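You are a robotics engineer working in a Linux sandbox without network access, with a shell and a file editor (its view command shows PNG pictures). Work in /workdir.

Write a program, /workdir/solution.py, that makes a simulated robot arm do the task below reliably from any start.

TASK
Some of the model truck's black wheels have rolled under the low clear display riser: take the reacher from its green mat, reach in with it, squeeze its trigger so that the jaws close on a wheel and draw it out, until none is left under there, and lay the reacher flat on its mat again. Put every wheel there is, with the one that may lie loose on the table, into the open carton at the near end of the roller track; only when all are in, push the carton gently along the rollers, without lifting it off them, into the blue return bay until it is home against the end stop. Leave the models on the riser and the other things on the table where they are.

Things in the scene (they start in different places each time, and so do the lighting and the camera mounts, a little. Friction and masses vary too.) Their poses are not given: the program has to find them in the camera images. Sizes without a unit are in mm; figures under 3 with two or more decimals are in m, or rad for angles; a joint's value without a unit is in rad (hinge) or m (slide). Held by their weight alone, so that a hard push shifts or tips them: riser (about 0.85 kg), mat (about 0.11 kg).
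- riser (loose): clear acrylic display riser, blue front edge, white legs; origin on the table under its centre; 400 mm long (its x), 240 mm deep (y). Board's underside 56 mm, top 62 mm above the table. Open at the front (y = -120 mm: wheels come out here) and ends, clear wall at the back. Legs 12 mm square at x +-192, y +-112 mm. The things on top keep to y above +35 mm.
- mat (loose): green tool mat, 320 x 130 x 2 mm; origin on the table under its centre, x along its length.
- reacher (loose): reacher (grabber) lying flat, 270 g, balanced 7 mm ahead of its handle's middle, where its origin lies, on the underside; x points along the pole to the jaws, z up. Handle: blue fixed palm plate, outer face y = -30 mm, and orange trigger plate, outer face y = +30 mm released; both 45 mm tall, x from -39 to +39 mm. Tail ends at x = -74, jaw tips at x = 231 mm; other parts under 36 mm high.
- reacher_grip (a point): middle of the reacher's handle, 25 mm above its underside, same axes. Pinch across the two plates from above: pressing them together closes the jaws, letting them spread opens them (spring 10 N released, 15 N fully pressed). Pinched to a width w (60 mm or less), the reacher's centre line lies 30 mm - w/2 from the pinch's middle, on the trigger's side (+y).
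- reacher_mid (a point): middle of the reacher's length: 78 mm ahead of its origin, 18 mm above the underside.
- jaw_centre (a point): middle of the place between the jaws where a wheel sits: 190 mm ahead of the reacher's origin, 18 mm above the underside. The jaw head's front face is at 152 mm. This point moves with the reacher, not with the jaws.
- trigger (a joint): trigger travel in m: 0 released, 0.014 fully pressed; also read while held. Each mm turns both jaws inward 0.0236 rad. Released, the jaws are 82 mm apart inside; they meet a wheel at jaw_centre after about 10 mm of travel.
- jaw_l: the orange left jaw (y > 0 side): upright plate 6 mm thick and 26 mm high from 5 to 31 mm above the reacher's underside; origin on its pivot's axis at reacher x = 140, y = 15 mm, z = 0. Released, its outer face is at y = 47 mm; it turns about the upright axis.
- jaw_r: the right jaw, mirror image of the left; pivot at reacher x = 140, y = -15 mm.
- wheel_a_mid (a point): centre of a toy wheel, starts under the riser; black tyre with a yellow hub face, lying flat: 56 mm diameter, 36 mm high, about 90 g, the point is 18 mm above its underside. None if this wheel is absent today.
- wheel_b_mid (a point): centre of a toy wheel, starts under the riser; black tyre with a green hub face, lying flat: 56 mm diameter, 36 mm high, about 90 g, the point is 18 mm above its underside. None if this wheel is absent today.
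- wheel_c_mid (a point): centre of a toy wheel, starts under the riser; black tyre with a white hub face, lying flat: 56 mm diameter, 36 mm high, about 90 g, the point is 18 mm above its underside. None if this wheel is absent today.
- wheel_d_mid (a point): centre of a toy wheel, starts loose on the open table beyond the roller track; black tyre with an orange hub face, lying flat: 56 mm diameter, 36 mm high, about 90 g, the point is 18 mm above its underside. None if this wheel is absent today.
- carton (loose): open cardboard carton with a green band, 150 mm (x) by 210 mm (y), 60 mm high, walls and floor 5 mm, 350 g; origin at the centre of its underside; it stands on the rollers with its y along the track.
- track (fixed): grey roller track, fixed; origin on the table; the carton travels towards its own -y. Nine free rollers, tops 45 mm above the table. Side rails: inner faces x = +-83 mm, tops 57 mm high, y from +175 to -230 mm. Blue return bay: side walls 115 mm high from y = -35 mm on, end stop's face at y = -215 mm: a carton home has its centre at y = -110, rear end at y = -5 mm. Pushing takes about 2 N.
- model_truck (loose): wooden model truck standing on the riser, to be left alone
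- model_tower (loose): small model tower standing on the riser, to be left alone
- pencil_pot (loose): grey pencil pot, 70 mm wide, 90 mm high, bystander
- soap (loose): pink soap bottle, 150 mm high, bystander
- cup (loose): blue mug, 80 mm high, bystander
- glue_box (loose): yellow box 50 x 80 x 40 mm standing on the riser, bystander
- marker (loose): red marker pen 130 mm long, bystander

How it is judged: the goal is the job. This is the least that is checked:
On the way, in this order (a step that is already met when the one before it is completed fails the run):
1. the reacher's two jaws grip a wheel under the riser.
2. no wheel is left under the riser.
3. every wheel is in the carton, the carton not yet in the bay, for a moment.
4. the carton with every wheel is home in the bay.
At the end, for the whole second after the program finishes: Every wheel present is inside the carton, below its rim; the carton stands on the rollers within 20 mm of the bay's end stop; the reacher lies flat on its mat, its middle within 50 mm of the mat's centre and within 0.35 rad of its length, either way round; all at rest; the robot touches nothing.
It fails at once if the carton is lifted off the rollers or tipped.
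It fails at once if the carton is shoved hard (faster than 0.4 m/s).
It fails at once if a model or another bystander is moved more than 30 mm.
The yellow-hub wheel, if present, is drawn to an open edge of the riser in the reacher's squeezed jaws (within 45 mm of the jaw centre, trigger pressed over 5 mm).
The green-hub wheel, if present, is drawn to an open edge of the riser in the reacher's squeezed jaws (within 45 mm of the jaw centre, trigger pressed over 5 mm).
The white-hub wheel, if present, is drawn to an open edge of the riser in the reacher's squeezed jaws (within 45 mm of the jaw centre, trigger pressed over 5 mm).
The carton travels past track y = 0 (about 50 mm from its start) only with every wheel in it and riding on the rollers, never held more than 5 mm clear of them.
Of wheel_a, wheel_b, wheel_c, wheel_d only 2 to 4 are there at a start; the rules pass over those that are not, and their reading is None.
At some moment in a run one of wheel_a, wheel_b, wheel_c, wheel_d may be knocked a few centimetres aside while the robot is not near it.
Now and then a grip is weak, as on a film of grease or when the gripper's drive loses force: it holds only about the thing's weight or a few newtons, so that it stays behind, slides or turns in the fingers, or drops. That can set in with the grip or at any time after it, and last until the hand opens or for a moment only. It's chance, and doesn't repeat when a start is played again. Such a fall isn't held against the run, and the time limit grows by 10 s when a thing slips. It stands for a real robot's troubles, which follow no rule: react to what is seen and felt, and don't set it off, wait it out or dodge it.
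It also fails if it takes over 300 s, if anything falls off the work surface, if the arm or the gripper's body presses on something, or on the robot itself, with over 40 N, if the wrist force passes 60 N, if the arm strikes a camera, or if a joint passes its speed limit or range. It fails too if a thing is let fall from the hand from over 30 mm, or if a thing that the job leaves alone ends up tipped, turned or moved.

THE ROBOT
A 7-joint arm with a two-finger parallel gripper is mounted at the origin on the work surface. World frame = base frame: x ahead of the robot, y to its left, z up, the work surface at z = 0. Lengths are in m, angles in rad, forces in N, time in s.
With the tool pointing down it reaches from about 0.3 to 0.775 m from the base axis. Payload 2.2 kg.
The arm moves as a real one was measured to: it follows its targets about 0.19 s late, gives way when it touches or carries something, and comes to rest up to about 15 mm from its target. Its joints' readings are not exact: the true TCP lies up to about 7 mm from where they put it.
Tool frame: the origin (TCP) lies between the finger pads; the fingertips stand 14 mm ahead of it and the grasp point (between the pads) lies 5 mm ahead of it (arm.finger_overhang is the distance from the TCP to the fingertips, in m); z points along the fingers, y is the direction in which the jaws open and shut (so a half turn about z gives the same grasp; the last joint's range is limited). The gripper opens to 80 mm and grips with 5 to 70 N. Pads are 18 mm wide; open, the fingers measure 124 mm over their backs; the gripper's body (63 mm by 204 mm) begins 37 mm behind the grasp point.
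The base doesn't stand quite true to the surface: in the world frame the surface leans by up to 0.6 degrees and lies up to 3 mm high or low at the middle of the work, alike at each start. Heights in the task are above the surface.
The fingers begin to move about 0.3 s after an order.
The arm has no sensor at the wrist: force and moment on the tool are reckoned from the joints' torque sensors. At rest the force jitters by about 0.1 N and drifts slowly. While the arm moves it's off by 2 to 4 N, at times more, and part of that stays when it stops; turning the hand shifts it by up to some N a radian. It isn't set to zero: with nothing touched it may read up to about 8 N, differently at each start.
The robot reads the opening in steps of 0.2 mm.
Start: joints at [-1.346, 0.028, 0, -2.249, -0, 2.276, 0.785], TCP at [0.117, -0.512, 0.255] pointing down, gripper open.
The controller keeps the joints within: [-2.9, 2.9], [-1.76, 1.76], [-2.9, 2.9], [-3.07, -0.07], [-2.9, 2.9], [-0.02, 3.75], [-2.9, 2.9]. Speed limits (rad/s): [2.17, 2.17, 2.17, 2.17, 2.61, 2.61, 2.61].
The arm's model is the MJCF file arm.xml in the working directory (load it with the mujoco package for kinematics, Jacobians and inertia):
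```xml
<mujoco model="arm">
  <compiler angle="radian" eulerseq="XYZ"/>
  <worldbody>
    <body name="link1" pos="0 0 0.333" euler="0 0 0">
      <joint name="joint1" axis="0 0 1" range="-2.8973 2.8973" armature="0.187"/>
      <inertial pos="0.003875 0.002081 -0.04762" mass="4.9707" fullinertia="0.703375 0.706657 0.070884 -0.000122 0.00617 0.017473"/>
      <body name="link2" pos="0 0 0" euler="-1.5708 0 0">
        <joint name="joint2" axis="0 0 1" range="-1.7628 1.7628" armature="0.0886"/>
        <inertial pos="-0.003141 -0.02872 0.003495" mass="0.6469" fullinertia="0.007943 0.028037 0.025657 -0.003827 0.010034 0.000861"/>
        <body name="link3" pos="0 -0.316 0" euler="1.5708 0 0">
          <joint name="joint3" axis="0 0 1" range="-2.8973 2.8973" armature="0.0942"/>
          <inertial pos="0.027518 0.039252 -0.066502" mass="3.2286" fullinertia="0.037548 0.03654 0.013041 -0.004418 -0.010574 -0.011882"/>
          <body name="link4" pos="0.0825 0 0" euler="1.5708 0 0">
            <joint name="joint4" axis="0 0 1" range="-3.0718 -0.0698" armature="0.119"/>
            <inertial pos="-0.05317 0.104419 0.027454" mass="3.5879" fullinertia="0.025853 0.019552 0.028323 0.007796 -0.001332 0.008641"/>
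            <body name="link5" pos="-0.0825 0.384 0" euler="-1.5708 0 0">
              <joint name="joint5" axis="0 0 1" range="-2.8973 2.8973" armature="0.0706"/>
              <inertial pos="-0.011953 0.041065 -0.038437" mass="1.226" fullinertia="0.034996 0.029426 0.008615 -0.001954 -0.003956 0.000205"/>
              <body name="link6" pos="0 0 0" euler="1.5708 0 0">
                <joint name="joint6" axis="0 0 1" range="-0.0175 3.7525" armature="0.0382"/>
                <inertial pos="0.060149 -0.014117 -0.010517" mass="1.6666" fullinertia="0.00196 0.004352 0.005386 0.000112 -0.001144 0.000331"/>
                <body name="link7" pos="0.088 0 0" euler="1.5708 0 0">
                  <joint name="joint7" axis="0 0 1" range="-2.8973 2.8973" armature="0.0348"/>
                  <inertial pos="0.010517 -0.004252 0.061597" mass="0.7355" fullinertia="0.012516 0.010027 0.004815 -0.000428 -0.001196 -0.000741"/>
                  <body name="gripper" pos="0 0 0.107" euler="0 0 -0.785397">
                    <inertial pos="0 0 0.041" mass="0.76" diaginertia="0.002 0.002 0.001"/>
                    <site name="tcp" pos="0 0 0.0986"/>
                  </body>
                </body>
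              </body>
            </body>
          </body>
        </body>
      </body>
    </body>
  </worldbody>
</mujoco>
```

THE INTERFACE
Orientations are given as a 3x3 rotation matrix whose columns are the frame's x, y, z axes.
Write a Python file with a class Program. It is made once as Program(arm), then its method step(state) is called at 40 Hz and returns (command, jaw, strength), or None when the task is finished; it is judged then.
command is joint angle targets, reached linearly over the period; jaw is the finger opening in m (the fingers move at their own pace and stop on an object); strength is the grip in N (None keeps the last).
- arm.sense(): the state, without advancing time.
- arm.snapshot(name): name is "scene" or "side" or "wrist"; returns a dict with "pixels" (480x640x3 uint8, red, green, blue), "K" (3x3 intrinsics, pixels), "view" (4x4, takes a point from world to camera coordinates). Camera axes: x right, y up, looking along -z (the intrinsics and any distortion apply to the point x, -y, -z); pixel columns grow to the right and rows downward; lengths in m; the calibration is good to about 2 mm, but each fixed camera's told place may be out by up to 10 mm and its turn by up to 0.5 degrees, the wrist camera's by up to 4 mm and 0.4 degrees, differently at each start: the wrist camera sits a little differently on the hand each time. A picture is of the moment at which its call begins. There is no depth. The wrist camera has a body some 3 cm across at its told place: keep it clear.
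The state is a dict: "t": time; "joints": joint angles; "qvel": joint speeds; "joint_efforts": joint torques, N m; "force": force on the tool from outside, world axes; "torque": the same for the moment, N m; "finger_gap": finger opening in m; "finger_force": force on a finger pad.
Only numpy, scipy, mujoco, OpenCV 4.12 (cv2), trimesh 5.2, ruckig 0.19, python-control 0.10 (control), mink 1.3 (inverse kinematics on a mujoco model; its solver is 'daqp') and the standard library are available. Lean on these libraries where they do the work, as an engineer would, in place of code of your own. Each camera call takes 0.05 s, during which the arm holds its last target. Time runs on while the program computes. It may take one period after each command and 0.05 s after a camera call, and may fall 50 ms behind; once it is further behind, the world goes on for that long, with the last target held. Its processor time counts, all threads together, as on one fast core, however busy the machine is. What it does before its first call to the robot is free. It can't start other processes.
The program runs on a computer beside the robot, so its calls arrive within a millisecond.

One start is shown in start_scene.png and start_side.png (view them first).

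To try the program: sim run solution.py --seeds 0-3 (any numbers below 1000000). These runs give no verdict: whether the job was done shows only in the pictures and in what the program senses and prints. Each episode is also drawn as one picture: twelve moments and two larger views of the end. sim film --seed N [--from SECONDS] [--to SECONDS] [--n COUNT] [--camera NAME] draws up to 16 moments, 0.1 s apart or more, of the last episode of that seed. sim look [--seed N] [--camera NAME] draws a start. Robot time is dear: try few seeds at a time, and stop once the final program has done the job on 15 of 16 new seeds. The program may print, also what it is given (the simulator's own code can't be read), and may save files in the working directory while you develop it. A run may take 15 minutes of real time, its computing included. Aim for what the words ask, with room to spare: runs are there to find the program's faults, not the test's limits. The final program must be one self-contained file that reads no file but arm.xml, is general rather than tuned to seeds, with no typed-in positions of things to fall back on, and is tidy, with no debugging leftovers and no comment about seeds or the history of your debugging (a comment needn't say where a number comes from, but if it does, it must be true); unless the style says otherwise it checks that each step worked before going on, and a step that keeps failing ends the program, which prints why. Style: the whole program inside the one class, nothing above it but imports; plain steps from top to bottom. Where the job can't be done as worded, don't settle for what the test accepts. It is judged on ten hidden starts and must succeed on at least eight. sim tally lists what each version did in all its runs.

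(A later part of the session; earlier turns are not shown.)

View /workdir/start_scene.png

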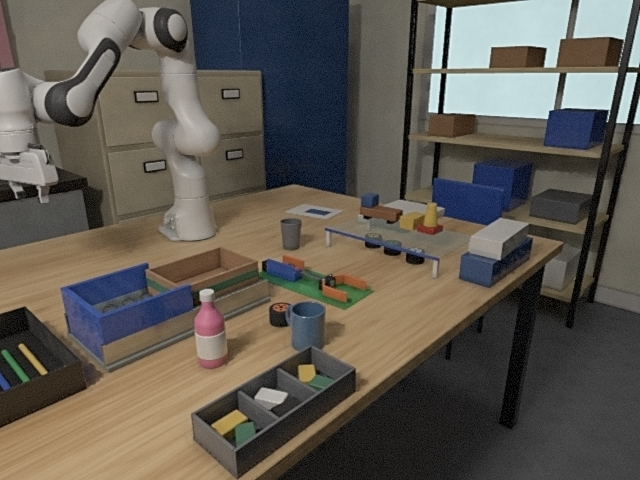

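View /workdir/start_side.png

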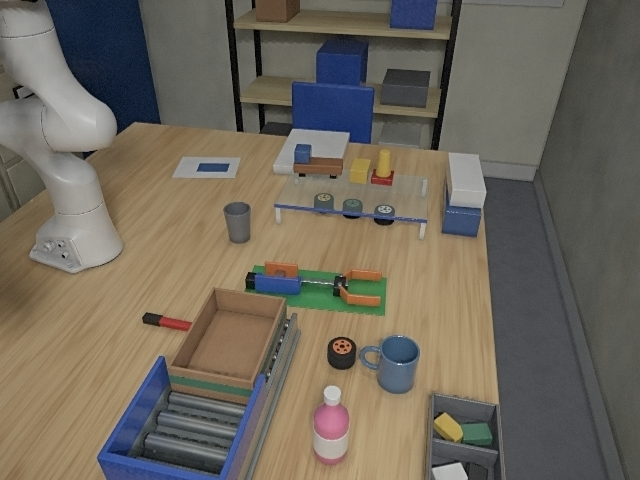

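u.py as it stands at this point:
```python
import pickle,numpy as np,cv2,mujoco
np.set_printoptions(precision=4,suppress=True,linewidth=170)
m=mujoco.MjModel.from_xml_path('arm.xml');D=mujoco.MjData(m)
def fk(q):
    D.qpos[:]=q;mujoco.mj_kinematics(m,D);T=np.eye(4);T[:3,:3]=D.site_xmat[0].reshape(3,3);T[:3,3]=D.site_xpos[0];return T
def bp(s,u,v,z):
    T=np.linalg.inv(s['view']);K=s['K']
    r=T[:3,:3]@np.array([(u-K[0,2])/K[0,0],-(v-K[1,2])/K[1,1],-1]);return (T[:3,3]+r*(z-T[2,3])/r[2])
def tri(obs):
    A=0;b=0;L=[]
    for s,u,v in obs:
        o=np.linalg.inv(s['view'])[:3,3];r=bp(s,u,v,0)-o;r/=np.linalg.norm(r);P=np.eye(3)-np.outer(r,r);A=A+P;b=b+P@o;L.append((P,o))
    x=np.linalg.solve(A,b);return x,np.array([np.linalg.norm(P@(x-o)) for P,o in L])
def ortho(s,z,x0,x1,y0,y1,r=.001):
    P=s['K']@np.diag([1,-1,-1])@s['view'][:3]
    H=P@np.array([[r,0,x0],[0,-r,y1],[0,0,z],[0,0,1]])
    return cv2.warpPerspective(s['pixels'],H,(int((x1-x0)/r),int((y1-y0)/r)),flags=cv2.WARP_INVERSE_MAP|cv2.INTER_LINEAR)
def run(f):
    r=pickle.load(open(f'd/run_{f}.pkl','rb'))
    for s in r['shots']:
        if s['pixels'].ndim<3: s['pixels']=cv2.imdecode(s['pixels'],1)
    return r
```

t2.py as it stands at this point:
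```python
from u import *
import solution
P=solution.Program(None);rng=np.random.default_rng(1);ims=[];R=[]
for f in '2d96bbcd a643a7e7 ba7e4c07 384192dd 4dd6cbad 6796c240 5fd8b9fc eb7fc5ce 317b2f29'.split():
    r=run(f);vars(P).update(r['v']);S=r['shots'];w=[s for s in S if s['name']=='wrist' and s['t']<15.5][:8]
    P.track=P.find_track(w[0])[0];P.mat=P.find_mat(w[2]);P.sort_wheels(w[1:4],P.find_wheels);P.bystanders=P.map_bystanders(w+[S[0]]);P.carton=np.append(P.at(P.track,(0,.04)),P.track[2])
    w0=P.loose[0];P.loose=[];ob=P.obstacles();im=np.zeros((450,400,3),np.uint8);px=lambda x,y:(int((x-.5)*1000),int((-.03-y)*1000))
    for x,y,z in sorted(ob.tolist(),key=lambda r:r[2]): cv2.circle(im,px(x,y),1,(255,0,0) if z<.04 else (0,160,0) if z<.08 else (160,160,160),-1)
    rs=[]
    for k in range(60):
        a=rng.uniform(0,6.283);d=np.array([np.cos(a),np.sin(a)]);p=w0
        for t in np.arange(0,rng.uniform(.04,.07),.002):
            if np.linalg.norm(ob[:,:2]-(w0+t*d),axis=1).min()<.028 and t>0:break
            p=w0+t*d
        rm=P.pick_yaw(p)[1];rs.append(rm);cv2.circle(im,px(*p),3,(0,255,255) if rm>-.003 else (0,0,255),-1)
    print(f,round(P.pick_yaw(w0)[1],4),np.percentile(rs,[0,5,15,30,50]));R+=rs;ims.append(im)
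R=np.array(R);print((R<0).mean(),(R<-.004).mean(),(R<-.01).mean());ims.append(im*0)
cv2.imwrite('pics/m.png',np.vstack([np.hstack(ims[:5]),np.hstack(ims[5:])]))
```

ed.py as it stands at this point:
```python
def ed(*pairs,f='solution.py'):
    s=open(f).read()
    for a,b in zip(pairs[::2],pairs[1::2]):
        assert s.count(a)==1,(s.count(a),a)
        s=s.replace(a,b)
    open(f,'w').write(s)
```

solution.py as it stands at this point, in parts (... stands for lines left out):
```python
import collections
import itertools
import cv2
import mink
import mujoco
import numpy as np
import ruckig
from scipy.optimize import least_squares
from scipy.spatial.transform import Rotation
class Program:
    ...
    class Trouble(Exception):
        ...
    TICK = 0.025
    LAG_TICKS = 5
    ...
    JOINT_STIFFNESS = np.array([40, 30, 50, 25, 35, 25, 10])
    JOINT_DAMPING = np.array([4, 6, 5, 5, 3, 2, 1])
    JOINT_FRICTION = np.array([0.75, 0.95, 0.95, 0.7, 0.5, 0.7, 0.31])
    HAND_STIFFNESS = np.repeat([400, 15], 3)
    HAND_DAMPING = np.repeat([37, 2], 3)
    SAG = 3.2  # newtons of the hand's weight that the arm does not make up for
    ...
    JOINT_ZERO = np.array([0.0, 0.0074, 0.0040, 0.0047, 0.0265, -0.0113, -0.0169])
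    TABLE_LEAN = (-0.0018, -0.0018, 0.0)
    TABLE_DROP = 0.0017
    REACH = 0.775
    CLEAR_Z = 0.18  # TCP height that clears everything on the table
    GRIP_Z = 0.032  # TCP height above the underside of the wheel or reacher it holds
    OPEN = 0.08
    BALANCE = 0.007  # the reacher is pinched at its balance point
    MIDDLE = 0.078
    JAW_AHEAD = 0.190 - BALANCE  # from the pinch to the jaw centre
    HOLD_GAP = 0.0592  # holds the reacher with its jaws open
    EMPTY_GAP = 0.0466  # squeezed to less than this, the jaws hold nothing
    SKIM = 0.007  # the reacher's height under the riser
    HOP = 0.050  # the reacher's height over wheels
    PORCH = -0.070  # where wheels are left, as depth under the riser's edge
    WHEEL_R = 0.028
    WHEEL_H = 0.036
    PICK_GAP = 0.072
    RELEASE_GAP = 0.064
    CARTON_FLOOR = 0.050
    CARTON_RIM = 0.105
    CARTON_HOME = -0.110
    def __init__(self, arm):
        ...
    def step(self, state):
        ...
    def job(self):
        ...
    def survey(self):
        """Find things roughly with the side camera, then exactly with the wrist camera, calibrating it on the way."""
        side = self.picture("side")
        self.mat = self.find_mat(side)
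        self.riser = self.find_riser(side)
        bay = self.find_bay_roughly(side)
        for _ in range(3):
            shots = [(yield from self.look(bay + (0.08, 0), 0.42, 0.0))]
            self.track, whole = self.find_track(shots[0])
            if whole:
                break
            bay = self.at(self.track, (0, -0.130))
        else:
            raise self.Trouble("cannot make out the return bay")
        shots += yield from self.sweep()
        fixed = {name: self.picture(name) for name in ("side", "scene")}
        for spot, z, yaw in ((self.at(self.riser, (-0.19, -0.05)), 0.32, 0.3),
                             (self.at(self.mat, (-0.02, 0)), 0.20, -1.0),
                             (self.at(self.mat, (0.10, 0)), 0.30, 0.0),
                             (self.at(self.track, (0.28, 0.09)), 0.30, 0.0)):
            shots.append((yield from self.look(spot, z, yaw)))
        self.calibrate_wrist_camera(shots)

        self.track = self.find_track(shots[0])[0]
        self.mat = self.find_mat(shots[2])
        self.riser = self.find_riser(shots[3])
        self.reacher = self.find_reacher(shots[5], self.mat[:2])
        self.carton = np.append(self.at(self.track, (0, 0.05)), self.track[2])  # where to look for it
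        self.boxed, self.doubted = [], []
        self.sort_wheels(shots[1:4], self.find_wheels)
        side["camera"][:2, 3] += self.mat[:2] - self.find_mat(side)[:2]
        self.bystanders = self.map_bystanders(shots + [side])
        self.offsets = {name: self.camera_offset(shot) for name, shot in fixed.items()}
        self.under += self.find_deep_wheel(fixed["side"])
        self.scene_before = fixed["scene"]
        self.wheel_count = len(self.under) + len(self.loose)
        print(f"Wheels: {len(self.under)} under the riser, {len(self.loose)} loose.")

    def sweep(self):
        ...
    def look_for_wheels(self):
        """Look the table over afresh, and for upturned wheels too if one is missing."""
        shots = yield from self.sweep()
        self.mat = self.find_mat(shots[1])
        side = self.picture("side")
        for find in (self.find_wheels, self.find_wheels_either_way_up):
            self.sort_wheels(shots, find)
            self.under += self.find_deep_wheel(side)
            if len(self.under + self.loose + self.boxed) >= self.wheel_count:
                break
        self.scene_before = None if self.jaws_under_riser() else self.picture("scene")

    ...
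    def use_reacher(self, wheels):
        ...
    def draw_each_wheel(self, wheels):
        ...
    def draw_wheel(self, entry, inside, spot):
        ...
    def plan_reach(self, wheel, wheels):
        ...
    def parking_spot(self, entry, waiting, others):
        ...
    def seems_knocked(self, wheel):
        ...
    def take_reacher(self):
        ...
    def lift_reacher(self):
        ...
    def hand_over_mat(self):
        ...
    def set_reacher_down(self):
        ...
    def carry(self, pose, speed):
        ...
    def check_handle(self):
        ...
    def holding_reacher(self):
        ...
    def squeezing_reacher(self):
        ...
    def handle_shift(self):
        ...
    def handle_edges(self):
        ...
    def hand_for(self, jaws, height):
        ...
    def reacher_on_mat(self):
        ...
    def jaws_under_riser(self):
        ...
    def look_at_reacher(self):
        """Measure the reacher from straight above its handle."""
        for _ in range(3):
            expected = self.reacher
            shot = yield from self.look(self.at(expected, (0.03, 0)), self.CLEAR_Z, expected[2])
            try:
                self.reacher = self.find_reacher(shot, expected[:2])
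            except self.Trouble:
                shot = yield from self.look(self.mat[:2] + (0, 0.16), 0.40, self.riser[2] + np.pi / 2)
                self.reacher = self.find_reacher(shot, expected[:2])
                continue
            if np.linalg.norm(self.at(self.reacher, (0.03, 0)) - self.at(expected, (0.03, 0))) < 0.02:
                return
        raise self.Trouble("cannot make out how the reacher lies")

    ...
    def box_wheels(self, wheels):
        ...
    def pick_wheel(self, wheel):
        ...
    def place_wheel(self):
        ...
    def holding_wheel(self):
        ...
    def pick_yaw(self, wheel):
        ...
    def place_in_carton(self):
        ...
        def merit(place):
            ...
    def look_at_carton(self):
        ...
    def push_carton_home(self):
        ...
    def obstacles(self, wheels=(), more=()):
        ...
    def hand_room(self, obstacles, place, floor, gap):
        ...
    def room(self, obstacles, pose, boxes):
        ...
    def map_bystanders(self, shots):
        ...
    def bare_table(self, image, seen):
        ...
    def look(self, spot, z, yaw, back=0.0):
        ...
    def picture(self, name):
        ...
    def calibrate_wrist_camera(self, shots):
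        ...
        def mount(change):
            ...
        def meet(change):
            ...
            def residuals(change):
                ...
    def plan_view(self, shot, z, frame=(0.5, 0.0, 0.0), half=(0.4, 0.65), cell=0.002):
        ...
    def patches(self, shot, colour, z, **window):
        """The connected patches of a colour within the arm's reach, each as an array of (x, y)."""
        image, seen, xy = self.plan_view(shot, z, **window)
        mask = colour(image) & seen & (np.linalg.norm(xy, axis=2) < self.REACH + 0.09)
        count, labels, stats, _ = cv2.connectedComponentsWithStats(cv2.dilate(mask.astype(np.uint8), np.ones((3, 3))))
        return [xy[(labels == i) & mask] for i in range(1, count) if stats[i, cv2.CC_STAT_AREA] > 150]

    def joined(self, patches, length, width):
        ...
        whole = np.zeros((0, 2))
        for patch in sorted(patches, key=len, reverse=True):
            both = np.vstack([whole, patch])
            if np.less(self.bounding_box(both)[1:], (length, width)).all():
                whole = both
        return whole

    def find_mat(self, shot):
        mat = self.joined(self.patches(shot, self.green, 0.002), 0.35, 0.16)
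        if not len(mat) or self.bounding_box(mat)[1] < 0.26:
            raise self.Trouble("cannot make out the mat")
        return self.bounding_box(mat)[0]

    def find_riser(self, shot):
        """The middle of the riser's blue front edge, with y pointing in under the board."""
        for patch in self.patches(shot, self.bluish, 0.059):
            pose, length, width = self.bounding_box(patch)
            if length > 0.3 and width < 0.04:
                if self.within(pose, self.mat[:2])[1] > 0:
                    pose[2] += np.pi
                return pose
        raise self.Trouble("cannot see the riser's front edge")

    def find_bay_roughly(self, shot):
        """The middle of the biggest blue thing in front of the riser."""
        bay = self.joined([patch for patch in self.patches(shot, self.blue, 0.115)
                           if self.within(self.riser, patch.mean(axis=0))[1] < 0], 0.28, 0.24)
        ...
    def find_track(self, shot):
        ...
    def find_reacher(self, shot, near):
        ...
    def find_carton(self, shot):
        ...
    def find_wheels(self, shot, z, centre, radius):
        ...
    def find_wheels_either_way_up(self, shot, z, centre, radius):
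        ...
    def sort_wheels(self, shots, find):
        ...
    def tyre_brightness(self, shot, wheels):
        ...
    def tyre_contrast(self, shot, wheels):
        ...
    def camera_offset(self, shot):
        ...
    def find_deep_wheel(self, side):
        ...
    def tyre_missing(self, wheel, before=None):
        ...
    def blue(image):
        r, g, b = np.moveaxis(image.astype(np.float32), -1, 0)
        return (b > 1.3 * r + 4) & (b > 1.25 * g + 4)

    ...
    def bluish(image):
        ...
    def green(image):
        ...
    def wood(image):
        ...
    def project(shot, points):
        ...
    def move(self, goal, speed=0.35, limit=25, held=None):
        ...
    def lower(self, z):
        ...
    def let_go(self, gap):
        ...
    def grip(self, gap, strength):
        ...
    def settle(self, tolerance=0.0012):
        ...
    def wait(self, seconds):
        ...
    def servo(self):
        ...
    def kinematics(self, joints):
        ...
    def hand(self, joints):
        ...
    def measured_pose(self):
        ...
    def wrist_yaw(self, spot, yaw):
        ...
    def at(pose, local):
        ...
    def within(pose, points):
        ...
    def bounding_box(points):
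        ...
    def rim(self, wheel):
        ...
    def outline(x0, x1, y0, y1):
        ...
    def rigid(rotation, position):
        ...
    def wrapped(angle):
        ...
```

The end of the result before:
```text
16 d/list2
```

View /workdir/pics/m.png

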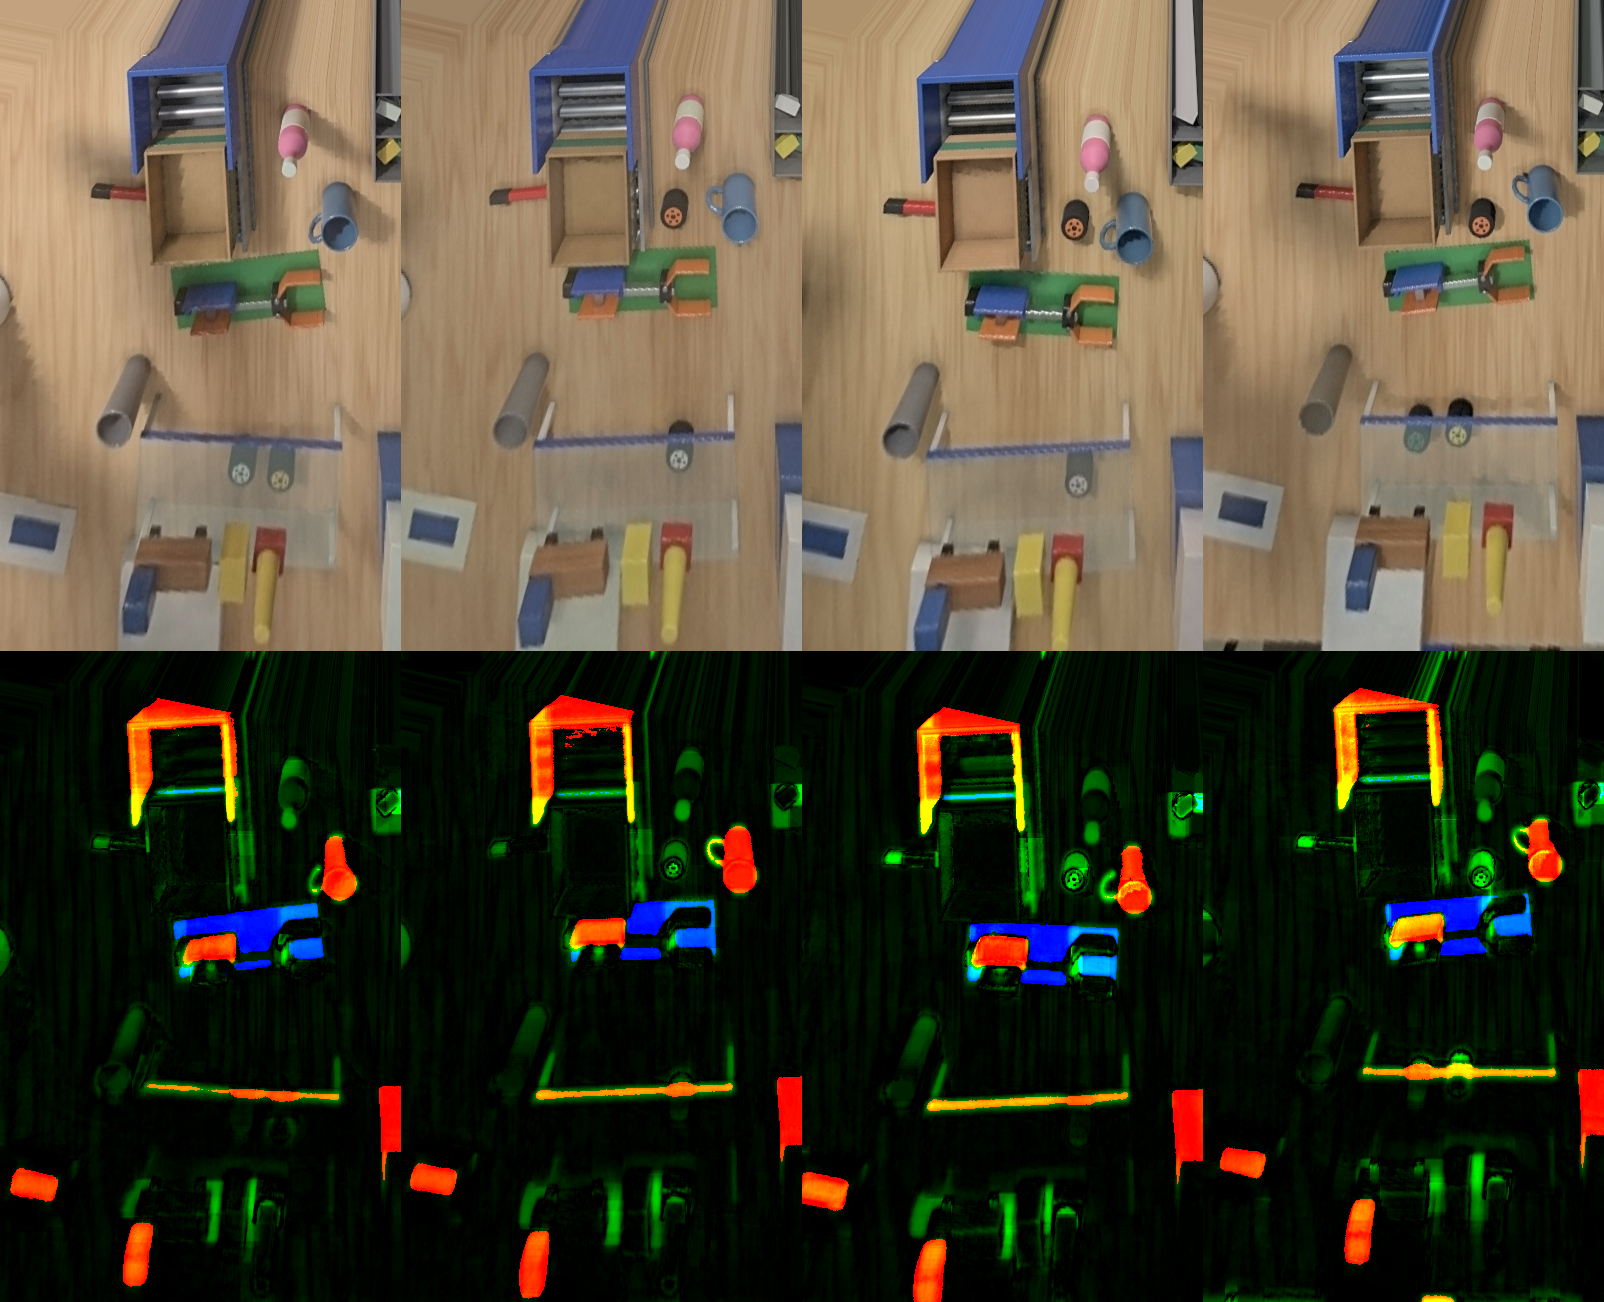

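```bash
cd /workdir; cat > data.py <<'E'
from u import *
import solution,glob
FULL='f1fec16d 4dd6cbad eb7fc5ce 317b2f29 2d978e7e 5fd8b9fc 6796c240 2d96bbcd a643a7e7 ba7e4c07 384192dd'.split()
SV='1ba7285e d2852b75 c85b8b3d 51fad33d 22019232 53138bf7 0982483b 867d2c52'.split()
BAD='a6b901b8 9fd341fc 328c9143 3c1a2373'.split()
def stills(P):
    for f in open('d/list').read().split()+open('d/list2').read().split():
        d=pickle.load(open(f,'rb'))
        for s in d.values(): s['camera']=P.base@np.linalg.inv(s['view'])
        yield f[5:13],d
E
cat > t2.py <<'E'
from data import *
P=solution.Program(None)
def mk(k):
    def f(image):
        r,g,b=np.moveaxis(image.astype(np.float32),-1,0)
        return (b>(1+k)*r+4)&(b>(1+k*.83)*g+4)
    return f
for h in FULL+SV+BAD[:2]:
    r=run(h);w=[s for s in r['shots'] if s['name']=='wrist'];shot=w[0]
    o=h
    for k in (.3,.2,.12,.06):
        p=P.patches(shot,mk(k),.115,frame=(*shot["camera"][:2, 3], 0), half=(0.25, 0.2), cell=0.001)
        pose,l,wd=P.bounding_box(max(p,key=len))
        if k==.3:p0=pose
        o+=' | %.0f %.0f  %4.1f %4.1f'%(l*1e3,wd*1e3,*(pose-p0)[:2]*1e3)
    print(o)
print()
for h in FULL+SV+BAD[:1]:
    r=run(h);vars(P).update(r['v']);w=[s for s in r['shots'] if s['name']=='wrist']
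    for nm,shot in [('s2',w[2]),('s6',w[6])]+[('lk',s) for s in w if s.get('by')=='look' and abs(s['hand'][2,3]-.18)<.006][:2]:
        o=h+' '+nm
        for k in (.3,.2,.12,.06):
            P.blue=mk(k)
            try:
                p=P.find_reacher(shot,P.mat[:2]);
                if k==.3:p0=p
                o+=' | %6.1f %6.1f %6.3f'%(*P.within(P.mat,p[:2])*1e3,p[2]-P.mat[2])
            except P.Trouble: o+=' |   --                '
        print(o)
E
python t2.py
```

```text
f1fec16d | 192 184   0.0  0.0 | 192 185  -0.2  0.0 | 193 185   0.0  0.6 | 194 186   0.3  0.3
4dd6cbad | 189 183   0.0  0.0 | 189 184  -0.0 -0.1 | 191 185   0.1  0.2 | 191 185   0.2  0.1
eb7fc5ce | 192 185   0.0  0.0 | 193 185  -0.0  0.4 | 193 185  -0.2  0.4 | 193 186  -0.3  0.2
317b2f29 | 190 181   0.0  0.0 | 190 182  -0.0  0.3 | 191 182  -0.4 -0.5 | 192 182  -0.0  0.3
2d978e7e | 190 183   0.0  0.0 | 192 184   0.1  0.1 | 192 185   0.2  0.1 | 193 186   0.4  0.5
5fd8b9fc | 190 184   0.0  0.0 | 190 184  -0.2 -0.2 | 192 185  -0.2  0.4 | 192 185  -0.2  0.2
6796c240 | 191 184   0.0  0.0 | 191 185   0.1 -0.1 | 192 186   0.3  0.1 | 192 187   0.6 -0.0
2d96bbcd | 191 184   0.0  0.0 | 193 185  -0.1  0.5 | 193 185  -0.1  0.3 | 194 186   0.0  0.7
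a643a7e7 | 191 184   0.0  0.0 | 192 185   0.0  0.1 | 193 185   0.1  0.2 | 193 186   0.2  0.1
ba7e4c07 | 191 183   0.0  0.0 | 191 184   0.0  0.0 | 192 185   0.1  0.0 | 193 185   0.2  0.3
384192dd | 192 184   0.0  0.0 | 193 185   0.1  0.1 | 194 185   0.0  0.2 | 194 186   0.1 -0.0
1ba7285e | 192 184   0.0  0.0 | 192 185   0.1 -0.1 | 194 185   0.2  0.3 | 194 186   0.3  0.1
d2852b75 | 192 184   0.0  0.0 | 192 184   0.2 -0.3 | 193 185  -0.0  0.3 | 193 186   0.2  0.3
c85b8b3d | 191 184   0.0  0.0 | 191 185   0.1 -0.4 | 192 186   0.4 -0.2 | 193 187   0.3  0.4
51fad33d | 190 184   0.0  0.0 | 191 184  -0.0 -0.3 | 192 185   0.1 -0.1 | 193 185   0.0  0.0
22019232 | 189 183   0.0  0.0 | 190 184   0.1 -0.2 | 191 185   0.1  0.2 | 192 185   0.4 -0.0
53138bf7 | 192 184   0.0  0.0 | 192 185   0.2 -0.1 | 193 186  -0.0 -0.2 | 193 186   0.0 -0.3
0982483b | 191 184   0.0  0.0 | 191 185   0.0 -0.1 | 192 185   0.2  0.2 | 193 186   0.3  0.2
867d2c52 | 192 184   0.0  0.0 | 192 185   0.2 -0.0 | 192 186   0.1 -0.2 | 194 186   0.2  0.0
a6b901b8 | 191 183   0.0  0.0 | 192 184  -0.0  0.2 | 192 184  -0.3  0.1 | 194 184  -0.2  0.3
9fd341fc | 192 177   0.0  0.0 | 192 185  -3.5 -1.0 | 193 186  -3.8 -0.8 | 194 186  -3.8 -0.6

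f1fec16d s2 |  -74.9    5.8 -0.060 |  -74.6    4.8 -0.068 |  -74.9    4.8 -0.068 |  -74.6    4.1 -0.068
f1fec16d s6 |  -62.1    4.6 -0.045 |  -62.1    4.0 -0.043 |  -61.7    3.8 -0.051 |  -61.8    3.4 -0.043
f1fec16d lk |  -76.3    4.8 -0.044 |  -76.2    4.7 -0.051 |  -75.9    4.5 -0.052 |  -76.0    4.3 -0.044
f1fec16d lk |  -66.0   -1.1  0.592 |  -65.9   -1.3  0.590 |  -65.9   -1.6  0.592 |  -65.8   -1.7  0.593
4dd6cbad s2 |  -69.3    2.4 -0.024 |  -69.1    2.0 -0.024 |  -69.0    2.0 -0.016 |  -69.1    1.8 -0.013
4dd6cbad s6 |   --                 |   --                 |   --                 |   --                
4dd6cbad lk |  -69.2    2.4 -0.013 |  -69.4    2.2 -0.013 |  -69.6    2.1 -0.013 |  -69.5    1.9 -0.011
4dd6cbad lk |  -78.4    0.4 -0.001 |  -78.7    0.1 -0.001 |  -78.6    0.0 -0.000 |  -78.5   -0.1 -0.001
eb7fc5ce s2 |  -74.7   -3.8  0.046 |  -74.4   -4.8  0.040 |  -74.4   -5.4  0.041 |  -74.5   -5.8  0.042
eb7fc5ce s6 |   --                 |   --                 |   --                 |   --                
eb7fc5ce lk |  -75.9   -5.6  0.044 |  -75.8   -5.7  0.043 |  -76.0   -6.1  0.047 |  -76.1   -6.4  0.049
eb7fc5ce lk |  -78.1    0.5 -0.004 |  -78.4    0.2 -0.001 |  -78.3    0.0 -0.004 |  -78.4   -0.3  0.001
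317b2f29 s2 |  -80.8   -1.0  0.038 |  -80.9   -2.2  0.040 |  -81.0   -3.0  0.038 |  -80.6   -3.6  0.027
317b2f29 s6 |   --                 |   --                 |   --                 |   --                
317b2f29 lk |  -82.4   -2.5  0.038 |  -82.5   -2.8  0.039 |  -82.5   -3.1  0.039 |  -82.4   -3.1  0.040
317b2f29 lk |  -78.7    0.8 -0.000 |  -78.7    0.5 -0.000 |  -78.8    0.2  0.000 |  -78.7    0.1  0.000
2d978e7e s2 |  -70.2   -3.6  0.016 |  -70.1   -5.0  0.016 |  -70.1   -5.7  0.016 |  -69.9   -7.4 -0.016
2d978e7e s6 |  -65.9   -5.6  0.016 |  -65.4   -6.5  0.009 |  -65.2   -6.3  0.016 |  -64.9   -6.3  0.016
2d978e7e lk |  -71.2   -5.0  0.016 |  -71.2   -5.7  0.016 |  -71.5   -5.7  0.016 |  -71.2   -6.4  0.016
2d978e7e lk |   94.8  145.9  1.617 |   94.9  145.9  1.618 |   94.9  146.0  1.611 |   95.0  146.4  1.608
5fd8b9fc s2 |  -80.7    3.6 -0.015 |  -80.6    2.7 -0.028 |  -80.6    2.9 -0.014 |  -80.5    2.5 -0.015
5fd8b9fc s6 |   --                 |   --                 |   --                 |   --                
5fd8b9fc lk |  -82.0    3.0 -0.006 |  -82.1    2.9 -0.008 |  -82.3    2.8 -0.009 |  -82.2    2.6 -0.008
5fd8b9fc lk |  -78.6    1.2 -0.000 |  -78.6    0.9  0.003 |  -78.5    0.7  0.006 |  -78.4    0.6  0.002
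6796c240 s2 |  -77.4   -2.4 -0.025 |  -77.2   -2.8 -0.024 |  -77.1   -3.3 -0.033 |  -76.8   -3.5 -0.028
6796c240 s6 |   --                 |   --                 |   --                 |   --                
6796c240 lk |  -77.6   -3.5 -0.023 |  -77.6   -3.6 -0.025 |  -77.5   -3.9 -0.025 |  -77.5   -4.0 -0.023
6796c240 lk |  -78.4   -3.5 -0.024 |  -78.4   -3.7 -0.024 |  -78.3   -3.9 -0.021 |  -78.2   -4.0 -0.022
2d96bbcd s2 |  -80.8    5.7 -0.035 |  -80.8    5.3 -0.035 |  -80.5    4.9 -0.035 |  -80.5    3.6 -0.058
2d96bbcd s6 |  -68.2    4.7 -0.028 |  -67.8    4.2 -0.027 |  -67.6    4.0 -0.028 |  -67.5    3.7 -0.028
2d96bbcd lk |  -81.5    4.9 -0.032 |  -81.6    4.6 -0.027 |  -81.4    4.6 -0.031 |  -81.6    4.3 -0.028
2d96bbcd lk |  -77.8    0.0  0.004 |  -77.9   -0.1  0.001 |  -77.8   -0.2  0.000 |  -77.8   -0.5  0.002
a643a7e7 s2 |  -69.3    0.1 -0.036 |  -69.1   -1.1 -0.058 |  -69.1   -2.0 -0.067 |  -69.1   -2.7 -0.067
a643a7e7 s6 |  -60.4   -1.3 -0.042 |  -59.2   -1.9 -0.035 |  -58.9   -2.2 -0.035 |  -58.9   -2.6 -0.035
a643a7e7 lk |  -70.1   -1.0 -0.042 |  -70.4   -1.2 -0.042 |  -70.3   -1.5 -0.034 |  -70.4   -1.6 -0.041
a643a7e7 lk |  -77.9    0.8  0.005 |  -77.8    0.6  0.002 |  -77.7    0.3  0.001 |  -77.9    0.1  0.006
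ba7e4c07 s2 |  -80.7  -11.7  0.321 |  -80.7    0.2 -0.015 |  -81.2   -1.1 -0.007 |  -80.7   -1.2 -0.015
ba7e4c07 s6 |   --                 |  -71.4   -1.0  0.010 |  -70.9   -1.4  0.002 |  -70.4   -1.7 -0.005
ba7e4c07 lk |  -83.4   -1.1 -0.001 |  -83.7   -1.4  0.002 |  -83.6   -1.5 -0.006 |  -83.7   -1.6 -0.003
ba7e4c07 lk |   -6.3  -23.5  1.258 |   -5.9  -23.8  1.265 |   -6.4  -23.5  1.248 |   -6.2  -23.4  1.248
384192dd s2 |  -80.9    4.6 -0.028 |  -80.9    3.7 -0.033 |  -80.8    2.7 -0.050 |  -80.7    2.9 -0.036
384192dd s6 |  -67.1    3.3 -0.026 |  -66.9    2.9 -0.029 |  -66.6    2.4 -0.026 |  -66.5    2.1 -0.025
384192dd lk |  -81.5    3.6 -0.028 |  -81.8    3.5 -0.028 |  -81.7    3.2 -0.029 |  -81.7    2.9 -0.023
384192dd lk |  -77.9    0.6 -0.002 |  -77.8    0.4 -0.002 |  -78.0    0.1 -0.002 |  -77.9   -0.0 -0.001
1ba7285e s2 |  -77.1   -1.9  0.024 |  -76.8   -3.0  0.022 |  -76.7   -5.0 -0.002 |  -76.7   -5.7 -0.009
1ba7285e s6 |   --                 |   --                 |  -63.3   -3.7  0.065 |  -62.8   -3.7  0.059
1ba7285e lk |  -79.1   -2.9  0.034 |  -79.0   -3.3  0.031 |  -79.1   -3.4  0.032 |  -79.1   -3.5  0.035
d2852b75 s2 |  -70.2    3.4  0.013 |  -70.1    2.3  0.006 |  -70.1    1.9  0.006 |  -69.9    1.5  0.006
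d2852b75 s6 |  -63.5    2.5  0.018 |  -62.6    2.1  0.017 |  -62.0    1.8  0.020 |  -61.9    1.4  0.021
d2852b75 lk |  -70.2    2.1  0.015 |  -70.1    1.9  0.015 |  -70.1    1.8  0.017 |  -70.3    1.6  0.017
c85b8b3d s2 |  -78.6    2.4 -0.002 |  -78.7    1.9  0.002 |  -78.2    1.1 -0.014 |  -77.9    0.5 -0.014
c85b8b3d s6 |  -66.0    2.2  0.010 |  -65.9    1.8  0.010 |  -65.6    1.5  0.011 |  -65.6    1.4  0.011
c85b8b3d lk |  -80.5    1.4  0.011 |  -80.5    1.2  0.011 |  -80.5    1.1  0.007 |  -80.5    0.8  0.011
51fad33d s2 |  -77.8    3.2 -0.011 |  -77.8    2.8 -0.011 |  -77.8    2.5 -0.005 |  -77.8    2.0 -0.012
51fad33d s6 |  -67.0    2.8 -0.003 |  -66.7    2.5  0.000 |  -66.4    2.2 -0.002 |  -66.3    1.9 -0.002
51fad33d lk |  -77.8    2.8 -0.006 |  -78.1    2.6 -0.001 |  -78.0    2.4  0.000 |  -78.0    2.2  0.001
22019232 s2 |  -73.0    6.6  0.007 |  -72.8    5.5 -0.006 |  -72.8    5.0 -0.005 |  -72.5    4.7 -0.003
22019232 s6 |  -64.8    6.0  0.016 |  -64.0    5.5  0.016 |  -63.6    5.3  0.014 |  -63.4    5.0  0.016
22019232 lk |  -73.7    5.8  0.011 |  -73.8    5.5  0.016 |  -73.7    5.4  0.016 |  -73.7    5.3  0.013
53138bf7 s2 |  -75.6   -1.4 -0.011 |  -75.6   -3.2 -0.024 |  -75.6   -4.1 -0.024 |  -75.3   -4.2 -0.015
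53138bf7 s6 |   --                 |  -61.4   -4.2 -0.003 |  -60.3   -4.5 -0.007 |  -60.0   -4.8 -0.005
53138bf7 lk |  -75.8   -4.0 -0.015 |  -76.0   -4.2 -0.015 |  -75.9   -4.4 -0.017 |  -75.9   -4.6 -0.014
0982483b s2 |  -79.9    5.6 -0.042 |  -79.6    5.4 -0.029 |  -79.5    5.0 -0.034 |  -79.3    3.3 -0.062
0982483b s6 |  -65.5    4.9 -0.028 |  -65.3    4.5 -0.030 |  -65.2    4.2 -0.030 |  -65.1    3.9 -0.025
0982483b lk |  -79.3    5.5 -0.027 |  -79.2    5.3 -0.029 |  -79.4    5.1 -0.031 |  -79.3    4.9 -0.027
867d2c52 s2 |  -73.7    3.8  0.024 |  -73.4    1.9  0.001 |  -73.3    0.5 -0.011 |  -73.2    0.5 -0.009
867d2c52 s6 |  -66.1    3.5  0.032 |  -66.0    3.0  0.036 |  -65.8    2.4  0.032 |  -65.6    2.3  0.034
867d2c52 lk |  -76.7    3.7  0.034 |  -76.8    3.4  0.033 |  -76.8    3.1  0.034 |  -76.7    2.9  0.036
a6b901b8 s2 |  -80.3   -2.2  0.006 |  -80.4   -3.5  0.006 |  -80.2   -5.5 -0.017 |  -80.3   -6.2 -0.025
a6b901b8 s6 |  -75.4   -5.6 -0.042 |  -73.2   -5.6  0.006 |  -72.5   -6.0 -0.001 |  -71.2   -6.0  0.006
```

```bash
cd /workdir; cp solution.py v16.py; cat > e.py <<'E'
from ed import ed
ed('''        self.mat = self.find_mat(side)
        self.riser = self.find_riser(side)
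        bay = self.find_bay_roughly(side)
        for _ in range(3):
            shots = [(yield from self.look(bay + (0.08, 0), 0.42, 0.0))]
''','''        self.mat = self.find_mat([side])[0]
        self.riser = self.find_riser([side, self.picture("scene")])
        bay = self.find_bay_roughly(side)
        for aside in (0.08, 0.05, 0.02):
            shots = [(yield from self.look(bay + (aside, 0), 0.42, 0.0))]
''',
'''        shots += yield from self.sweep()
        fixed =''','''        shots += yield from self.sweep()
        self.mat = self.find_mat(shots[2:3])[0]
        fixed =''',
'''        self.mat = self.find_mat(shots[2])
        self.riser = self.find_riser(shots[3])
        self.reacher = self.find_reacher(shots[5], self.mat[:2])
        self.carton = np.append(self.at(self.track, (0, 0.05)), self.track[2])  # where to look for it
''','''        self.mat, whole = self.find_mat([shots[2], shots[6]])
        if not whole:
            raise self.Trouble("cannot make out the whole mat")
        self.riser = self.find_riser([shots[3], shots[2]])
        self.reacher = np.append(self.at(self.mat, (-self.MIDDLE, 0)), self.mat[2])  # where to look for it
        self.carton = np.append(self.at(self.track, (0, 0.05)), self.track[2])  # likewise
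''',
'''        side["camera"][:2, 3] += self.mat[:2] - self.find_mat(side)[:2]
        self.bystanders = self.map_bystanders(shots + [side])
''','''        mat_from_side, whole = self.find_mat([side])
        side["camera"][:2, 3] += self.mat[:2] - mat_from_side[:2]
        self.bystanders = self.map_bystanders(shots + [side] if whole else shots)
''',
'''        print(f"Wheels: {len(self.under)} under the riser, {len(self.loose)} loose.")
''','''        print(f"Wheels: {len(self.under)} under the riser, {len(self.loose)} loose.")
        yield from self.look_at_reacher()
''',
'''        self.mat = self.find_mat(shots[1])
''','''        mat, whole = self.find_mat(shots[1:2])
        if whole:
            self.mat = mat
''',
'''                self.reacher = self.find_reacher(shot, expected[:2])
                continue
''','''                self.reacher = self.find_reacher(shot, expected[:2])
''',
'CC_STAT_AREA] > 150]','CC_STAT_AREA] > 50]',
'''    def find_mat(self, shot):
        mat = self.joined(self.patches(shot, self.green, 0.002), 0.35, 0.16)
        if not len(mat) or self.bounding_box(mat)[1] < 0.26:
            raise self.Trouble("cannot make out the mat")
        return self.bounding_box(mat)[0]

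    def find_riser(self, shot):
        """The middle of the riser's blue front edge, with y pointing in under the board."""
        for patch in self.patches(shot, self.bluish, 0.059):
            pose, length, width = self.bounding_box(patch)
            if length > 0.3 and width < 0.04:
                if self.within(pose, self.mat[:2])[1] > 0:
                    pose[2] += np.pi
                return pose
''','''    def find_mat(self, shots):
        """The mat's pose, and whether these pictures show it from edge to edge."""
        mat = self.joined([patch for shot in shots for patch in self.patches(shot, self.green, 0.002)], 0.345, 0.155)
        if not len(mat):
            raise self.Trouble("cannot see the mat")
        pose, length, width = self.bounding_box(mat)
        return pose, length > 0.295 and width > 0.11

    def find_riser(self, shots):
        """The middle of the riser's blue front edge, y pointing in under the board, from the first picture to show it.

        The edge may be seen in pieces, so each thin blue patch is tried together with those in line with it.
        """
        for shot in shots:
            thin = [patch for patch in self.patches(shot, self.bluish, 0.059) if self.bounding_box(patch)[2] < 0.04]
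            for piece in sorted(thin, key=len, reverse=True):
                line = self.bounding_box(piece)[0]
                edge = self.joined([p for p in thin if abs(self.within(line, p.mean(axis=0))[1]) < 0.015], 0.425, 0.04)
                if len(edge) and self.bounding_box(edge)[1] > 0.37:
                    pose = self.bounding_box(edge)[0]
                    pose[2] += np.pi * (self.within(pose, self.mat[:2])[1] > 0)
                    return pose
''',
'(b > 1.3 * r + 4) & (b > 1.25 * g + 4)','(b > 1.12 * r + 4) & (b > 1.1 * g + 4)')
E
python e.py; cat > t3.py <<'E'
from data import *
import v16
P=solution.Program(None);O=v16.Program(None)
def t(f,*a):
    try: return f(*a)
    except (P.Trouble,O.Trouble) as e: return None
def edge(s):
    b=[];f=P.bounding_box
    p=t(P.find_riser,[s])
    if p is None: return '   FAIL                   '
    pts=np.vstack(P.patches(s,P.bluish,.059));l=P.within(p,pts);l=l[(abs(l)<(.23,.02)).all(1)]
    return '%s L%.0f cov%.2f'%(p.round(3),np.ptp(l[:,0])*1e3,len(set((l[:,0]//.004).astype(int)))/100)
L=[(h,d['side'],d['scene']) for h,d in stills(P)]+[(h,run(h)['shots'][0],None) for h in SV+BAD]
for h,s,c in L:
    P.mat,w=P.find_mat([s]);m=P.joined(P.patches(s,P.green,.002),.345,.155)
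    P.riser=P.find_riser([s])
    O.riser=P.riser
    print(h,P.mat.round(3),w,np.round(P.bounding_box(m)[1:],3),edge(s),edge(c) if c else '',P.find_bay_roughly(s).round(3),(P.find_bay_roughly(s)-O.find_bay_roughly(s)).round(3))
print()
for h in FULL+SV+BAD[:1]:
    r=run(h);vars(P).update(r['v']);w=[s for s in r['shots'] if s['name']=='wrist']
    o=h
    for ss in ([w[2]],[w[2],w[6]]):
        m=P.joined([p for s in ss for p in P.patches(s,P.green,.002)],.345,.155);b=P.bounding_box(m);o+=' %s %.3f %.3f'%((b[0]-O.find_mat(w[2])).round(3),*b[1:])
    px=P.project(w[2],np.c_[P.at(P.mat,[(-.16,-.065),(.16,-.065),(.16,.065),(-.16,.065)]),np.zeros(4)])
    print(o,px.min(0).round(),px.max(0).round(),edge(w[3]),edge(w[2]))
E
python t3.py
```

```text
f1fec16d [ 0.59  -0.002  0.07 ] True [0.317 0.128] [ 0.582  0.221 -0.045] L394 cov1.00    FAIL                    [ 0.482 -0.492] [0.003 0.001]
4dd6cbad [ 0.592 -0.033 -0.132] True [0.316 0.127] [0.609 0.225 0.026] L386 cov0.97    FAIL                    [ 0.484 -0.484] [0.002 0.001]
eb7fc5ce [0.591 0.005 0.074] True [0.316 0.127] [0.617 0.243 0.022] L390 cov0.98    FAIL                    [ 0.486 -0.486] [0.    0.001]
317b2f29 [ 0.575 -0.03   0.111] True [0.315 0.126] [ 0.606  0.221 -0.023] L388 cov0.98    FAIL                    [ 0.496 -0.468] [0.001 0.   ]
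2d978e7e [ 0.59  -0.032  0.   ] True [0.312 0.124] [0.604 0.234 0.026] L392 cov1.00    FAIL                    [ 0.473 -0.477] [ 0. -0.]
5fd8b9fc [0.594 0.005 0.106] True [0.321 0.131] [0.599 0.233 0.032] L398 cov1.00    FAIL                    [ 0.473 -0.469] [0.002 0.   ]
6796c240 [ 0.596 -0.014 -0.133] True [0.317 0.128] [ 0.606  0.236 -0.055] L392 cov1.00    FAIL                    [ 0.499 -0.476] [0.001 0.001]
2d96bbcd [ 0.591  0.002 -0.093] True [0.318 0.129] [0.603 0.238 0.055] L395 cov1.00    FAIL                    [ 0.482 -0.472] [0.    0.001]
a643a7e7 [ 0.584 -0.015  0.071] True [0.313 0.124] [0.601 0.227 0.   ] L386 cov0.98    FAIL                    [ 0.481 -0.485] [0.    0.001]
ba7e4c07 [ 0.564 -0.014  0.029] True [0.314 0.127] [0.574 0.228 0.   ] L388 cov0.98    FAIL                    [ 0.489 -0.481] [0.004 0.001]
384192dd [ 0.564  0.    -0.152] True [0.314 0.12 ] [ 0.575  0.264 -0.069] L396 cov1.00 [ 0.583  0.255 -0.051] L383 cov0.77 [ 0.477 -0.477] [-0.     0.001]
d83fed3b [ 0.574  0.001 -0.136] True [0.316 0.125] [0.576 0.246 0.005] L396 cov1.00    FAIL                    [ 0.493 -0.482] [0.001 0.001]
7f79d241 [ 0.593 -0.003 -0.108] True [0.318 0.126] [0.581 0.221 0.021] L394 cov1.00    FAIL                    [ 0.499 -0.469] [0.002 0.   ]
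18428ac6 [ 0.576 -0.034 -0.089] True [0.318 0.129] [0.593 0.206 0.   ] L394 cov1.00    FAIL                    [ 0.464 -0.491] [0.001 0.   ]
a5cafc2f [ 0.569 -0.015 -0.087] True [0.32 0.13] [ 0.592  0.227 -0.068] L398 cov1.00    FAIL                    [ 0.476 -0.464] [0.    0.002]
8baa977e [ 0.593 -0.014 -0.085] True [0.314 0.126] [0.576 0.231 0.044] L389 cov0.98 [0.576 0.248 0.022] L384 cov0.66 [ 0.478 -0.497] [0.    0.001]
73db84a7 [ 0.603 -0.011 -0.1  ] True [0.316 0.126] [ 0.572  0.233 -0.039] L393 cov1.00 [ 0.557  0.23  -0.023] L386 cov0.98 [ 0.497 -0.466] [0.001 0.   ]
13c25047 [ 0.567 -0.039  0.123] True [0.314 0.127] [0.59  0.208 0.076] L393 cov1.00    FAIL                    [ 0.486 -0.487] [ 0.003 -0.001]
3e1106f4 [ 0.582 -0.005  0.115] True [0.319 0.128] [ 0.567  0.234 -0.013] L398 cov1.00    FAIL                    [ 0.468 -0.462] [0.    0.001]
63d56aab [ 0.569 -0.028  0.024] True [0.312 0.124] [0.591 0.219 0.091] L392 cov0.98 [0.621 0.21  0.048] L379 cov0.96 [ 0.499 -0.47 ] [0.    0.001]
846faeec [ 0.586 -0.013  0.044] True [0.32  0.132] [0.607 0.258 0.064] L398 cov1.00    FAIL                    [ 0.491 -0.471] [0.002 0.001]
20fc2cf9 [ 0.606 -0.023  0.026] True [0.313 0.124] [0.6   0.213 0.   ] L388 cov0.98 [0.609 0.218 0.019] L374 cov0.82 [ 0.485 -0.484] [ 0. -0.]
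11f953a4 [ 0.58  -0.01  -0.013] True [0.319 0.129] [0.594 0.256 0.   ] L396 cov1.00    FAIL                    [ 0.481 -0.472] [ 0.001 -0.   ]
9c0a63d1 [ 0.588 -0.011  0.   ] True [0.316 0.126] [0.597 0.214 0.   ] L394 cov1.00 [0.583 0.244 0.   ] L390 cov0.98 [ 0.475 -0.474] [-0.001  0.002]
3de945b5 [0.571 0.014 0.091] True [0.322 0.132] [0.608 0.241 0.056] L401 cov1.02    FAIL                    [ 0.481 -0.457] [0.003 0.001]
3714a4c0 [ 0.581 -0.029 -0.083] True [0.313 0.126] [0.623 0.201 0.07 ] L387 cov0.98    FAIL                    [ 0.503 -0.465] [-0.001  0.001]
235e9be3 [ 0.572 -0.018 -0.062] True [0.307 0.12 ] [0.584 0.199 0.092] L386 cov0.98    FAIL                    [ 0.483 -0.479] [-0.001  0.002]
f226bc8a [0.575 0.    0.045] True [0.318 0.13 ] [0.588 0.233 0.065] L397 cov1.00    FAIL                    [ 0.481 -0.477] [ 0.001 -0.   ]
1ba7285e [ 0.578 -0.015  0.094] True [0.315 0.129] [0.577 0.222 0.125] L392 cov1.00  [ 0.472 -0.468] [0.    0.001]
d2852b75 [ 0.587 -0.001 -0.115] True [0.315 0.127] [ 0.594  0.224 -0.06 ] L389 cov0.98  [ 0.495 -0.471] [0.    0.001]
c85b8b3d [ 0.571 -0.011 -0.031] True [0.32  0.128] [0.592 0.222 0.066] L398 cov1.00  [ 0.499 -0.477] [0.002 0.001]
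51fad33d [ 0.583 -0.029 -0.062] True [0.318 0.129] [0.583 0.238 0.048] L395 cov1.00  [ 0.48  -0.482] [0.002 0.001]
22019232 [ 0.572 -0.015  0.061] True [0.314 0.127] [ 0.565  0.229 -0.06 ] L387 cov0.98  [ 0.476 -0.473] [-0.001  0.   ]
53138bf7 [ 0.593 -0.013 -0.083] True [0.317 0.128] [0.592 0.212 0.074] L393 cov1.00  [ 0.489 -0.469] [0.001 0.002]
0982483b [ 0.598 -0.006 -0.086] True [0.317 0.128] [ 0.595  0.217 -0.045] L394 cov1.00  [ 0.487 -0.468] [ 0.003 -0.001]
867d2c52 [ 0.567 -0.02   0.128] True [0.315 0.127] [ 0.595  0.232 -0.101] L391 cov0.98  [ 0.485 -0.484] [0.003 0.001]
a6b901b8 [0.568 0.022 0.046] True [0.323 0.13 ] [ 0.55   0.25  -0.037] L401 cov1.02  [ 0.46 -0.45] [0.    0.001]
9fd341fc [ 0.601 -0.037 -0.083] True [0.313 0.124] [ 0.612  0.188 -0.023] L384 cov0.96  [ 0.49  -0.491] [0.002 0.001]
328c9143 [ 0.583 -0.009 -0.133] True [0.315 0.125] [0.585 0.235 0.047] L383 cov0.93  [ 0.486 -0.466] [ 0.003 -0.003]
3c1a2373 [ 0.569 -0.027 -0.032] True [0.313 0.125] [ 0.566  0.231 -0.058] L393 cov1.00  [ 0.485 -0.471] [0.    0.001]

f1fec16d [0. 0. 0.] 0.317 0.128 [ 0.    -0.    -0.001] 0.317 0.128 [146. 108.] [494. 277.] [ 0.586  0.214 -0.078] L401 cov1.02    FAIL                   
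4dd6cbad [0. 0. 0.] 0.315 0.126 [ 0.001 -0.001  0.   ] 0.317 0.128 [134.  89.] [487. 276.] [0.606 0.231 0.023] L400 cov1.02    FAIL                   
eb7fc5ce [0. 0. 0.] 0.318 0.128 [ 0.    -0.001  0.004] 0.318 0.129 [133. 129.] [478. 269.] [0.61  0.23  0.016] L400 cov1.02    FAIL                   
317b2f29 [0. 0. 0.] 0.318 0.128 [ 0.    -0.     0.001] 0.318 0.129 [134.  96.] [484. 272.] [ 0.599  0.232 -0.022] L402 cov1.02    FAIL                   
2d978e7e [0. 0. 0.] 0.316 0.126 [-0.     0.     0.003] 0.316 0.127 [157. 170.] [471. 296.] [0.61  0.229 0.03 ] L400 cov1.02    FAIL                   
5fd8b9fc [0. 0. 0.] 0.317 0.128 [ 0.    -0.001 -0.002] 0.317 0.130 [142. 118.] [489. 268.] [0.604 0.217 0.012] L400 cov1.02    FAIL                   
6796c240 [0. 0. 0.] 0.317 0.128 [ 0.001 -0.001 -0.   ] 0.318 0.129 [150. 121.] [498. 279.] [ 0.6    0.224 -0.044] L400 cov1.02    FAIL                   
2d96bbcd [0. 0. 0.] 0.318 0.128 [-0.    -0.    -0.001] 0.318 0.129 [147. 105.] [496. 286.] [0.612 0.227 0.053] L401 cov1.02    FAIL                   
a643a7e7 [0. 0. 0.] 0.318 0.128 [ 0.    -0.001 -0.002] 0.318 0.129 [147. 135.] [469. 275.] [0.601 0.236 0.032] L402 cov1.02    FAIL                   
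ba7e4c07 [0. 0. 0.] 0.316 0.127 [ 0.    -0.     0.005] 0.316 0.127 [151. 124.] [502. 261.] [ 0.583  0.219 -0.015] L402 cov1.02    FAIL                   
384192dd [0. 0. 0.] 0.317 0.127 [-0. -0.  0.] 0.317 0.128 [160. 132.] [502. 283.] [ 0.58   0.235 -0.079] L401 cov1.02    FAIL                   
1ba7285e [0. 0. 0.] 0.317 0.127 [ 0.001 -0.     0.   ] 0.318 0.128 [136. 131.] [461. 265.] [0.579 0.222 0.078] L403 cov1.02    FAIL                   
d2852b75 [0. 0. 0.] 0.317 0.127 [-0. -0. -0.] 0.317 0.128 [180. 121.] [507. 259.] [ 0.593  0.225 -0.068] L403 cov1.02    FAIL                   
c85b8b3d [0. 0. 0.] 0.317 0.128 [-0.    -0.    -0.003] 0.317 0.128 [140. 137.] [459. 286.] [0.593 0.212 0.081] L403 cov1.02    FAIL                   
51fad33d [0. 0. 0.] 0.317 0.128 [-0.    -0.    -0.001] 0.317 0.128 [175. 160.] [492. 308.] [0.585 0.231 0.038] L402 cov1.02    FAIL                   
22019232 [0. 0. 0.] 0.317 0.127 [ 0.    -0.     0.001] 0.317 0.128 [176. 119.] [498. 275.] [ 0.566  0.23  -0.073] L401 cov1.02    FAIL                   
53138bf7 [0. 0. 0.] 0.317 0.127 [ 0.001 -0.     0.001] 0.318 0.128 [155. 116.] [481. 285.] [0.593 0.211 0.032] L402 cov1.02    FAIL                   
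0982483b [0. 0. 0.] 0.317 0.127 [-0. -0.  0.] 0.317 0.128 [186. 125.] [510. 263.] [ 0.595  0.215 -0.031] L402 cov1.02    FAIL                   
867d2c52 [0. 0. 0.] 0.317 0.127 [ 0.    -0.001  0.001] 0.317 0.128 [150. 130.] [473. 305.] [ 0.595  0.235 -0.076] L399 cov1.00    FAIL                   
a6b901b8 [0. 0. 0.] 0.316 0.127 [ 0.    -0.     0.001] 0.316 0.127 [209. 151.] [527. 292.] [ 0.568  0.217 -0.059] L401 cov1.02    FAIL
```

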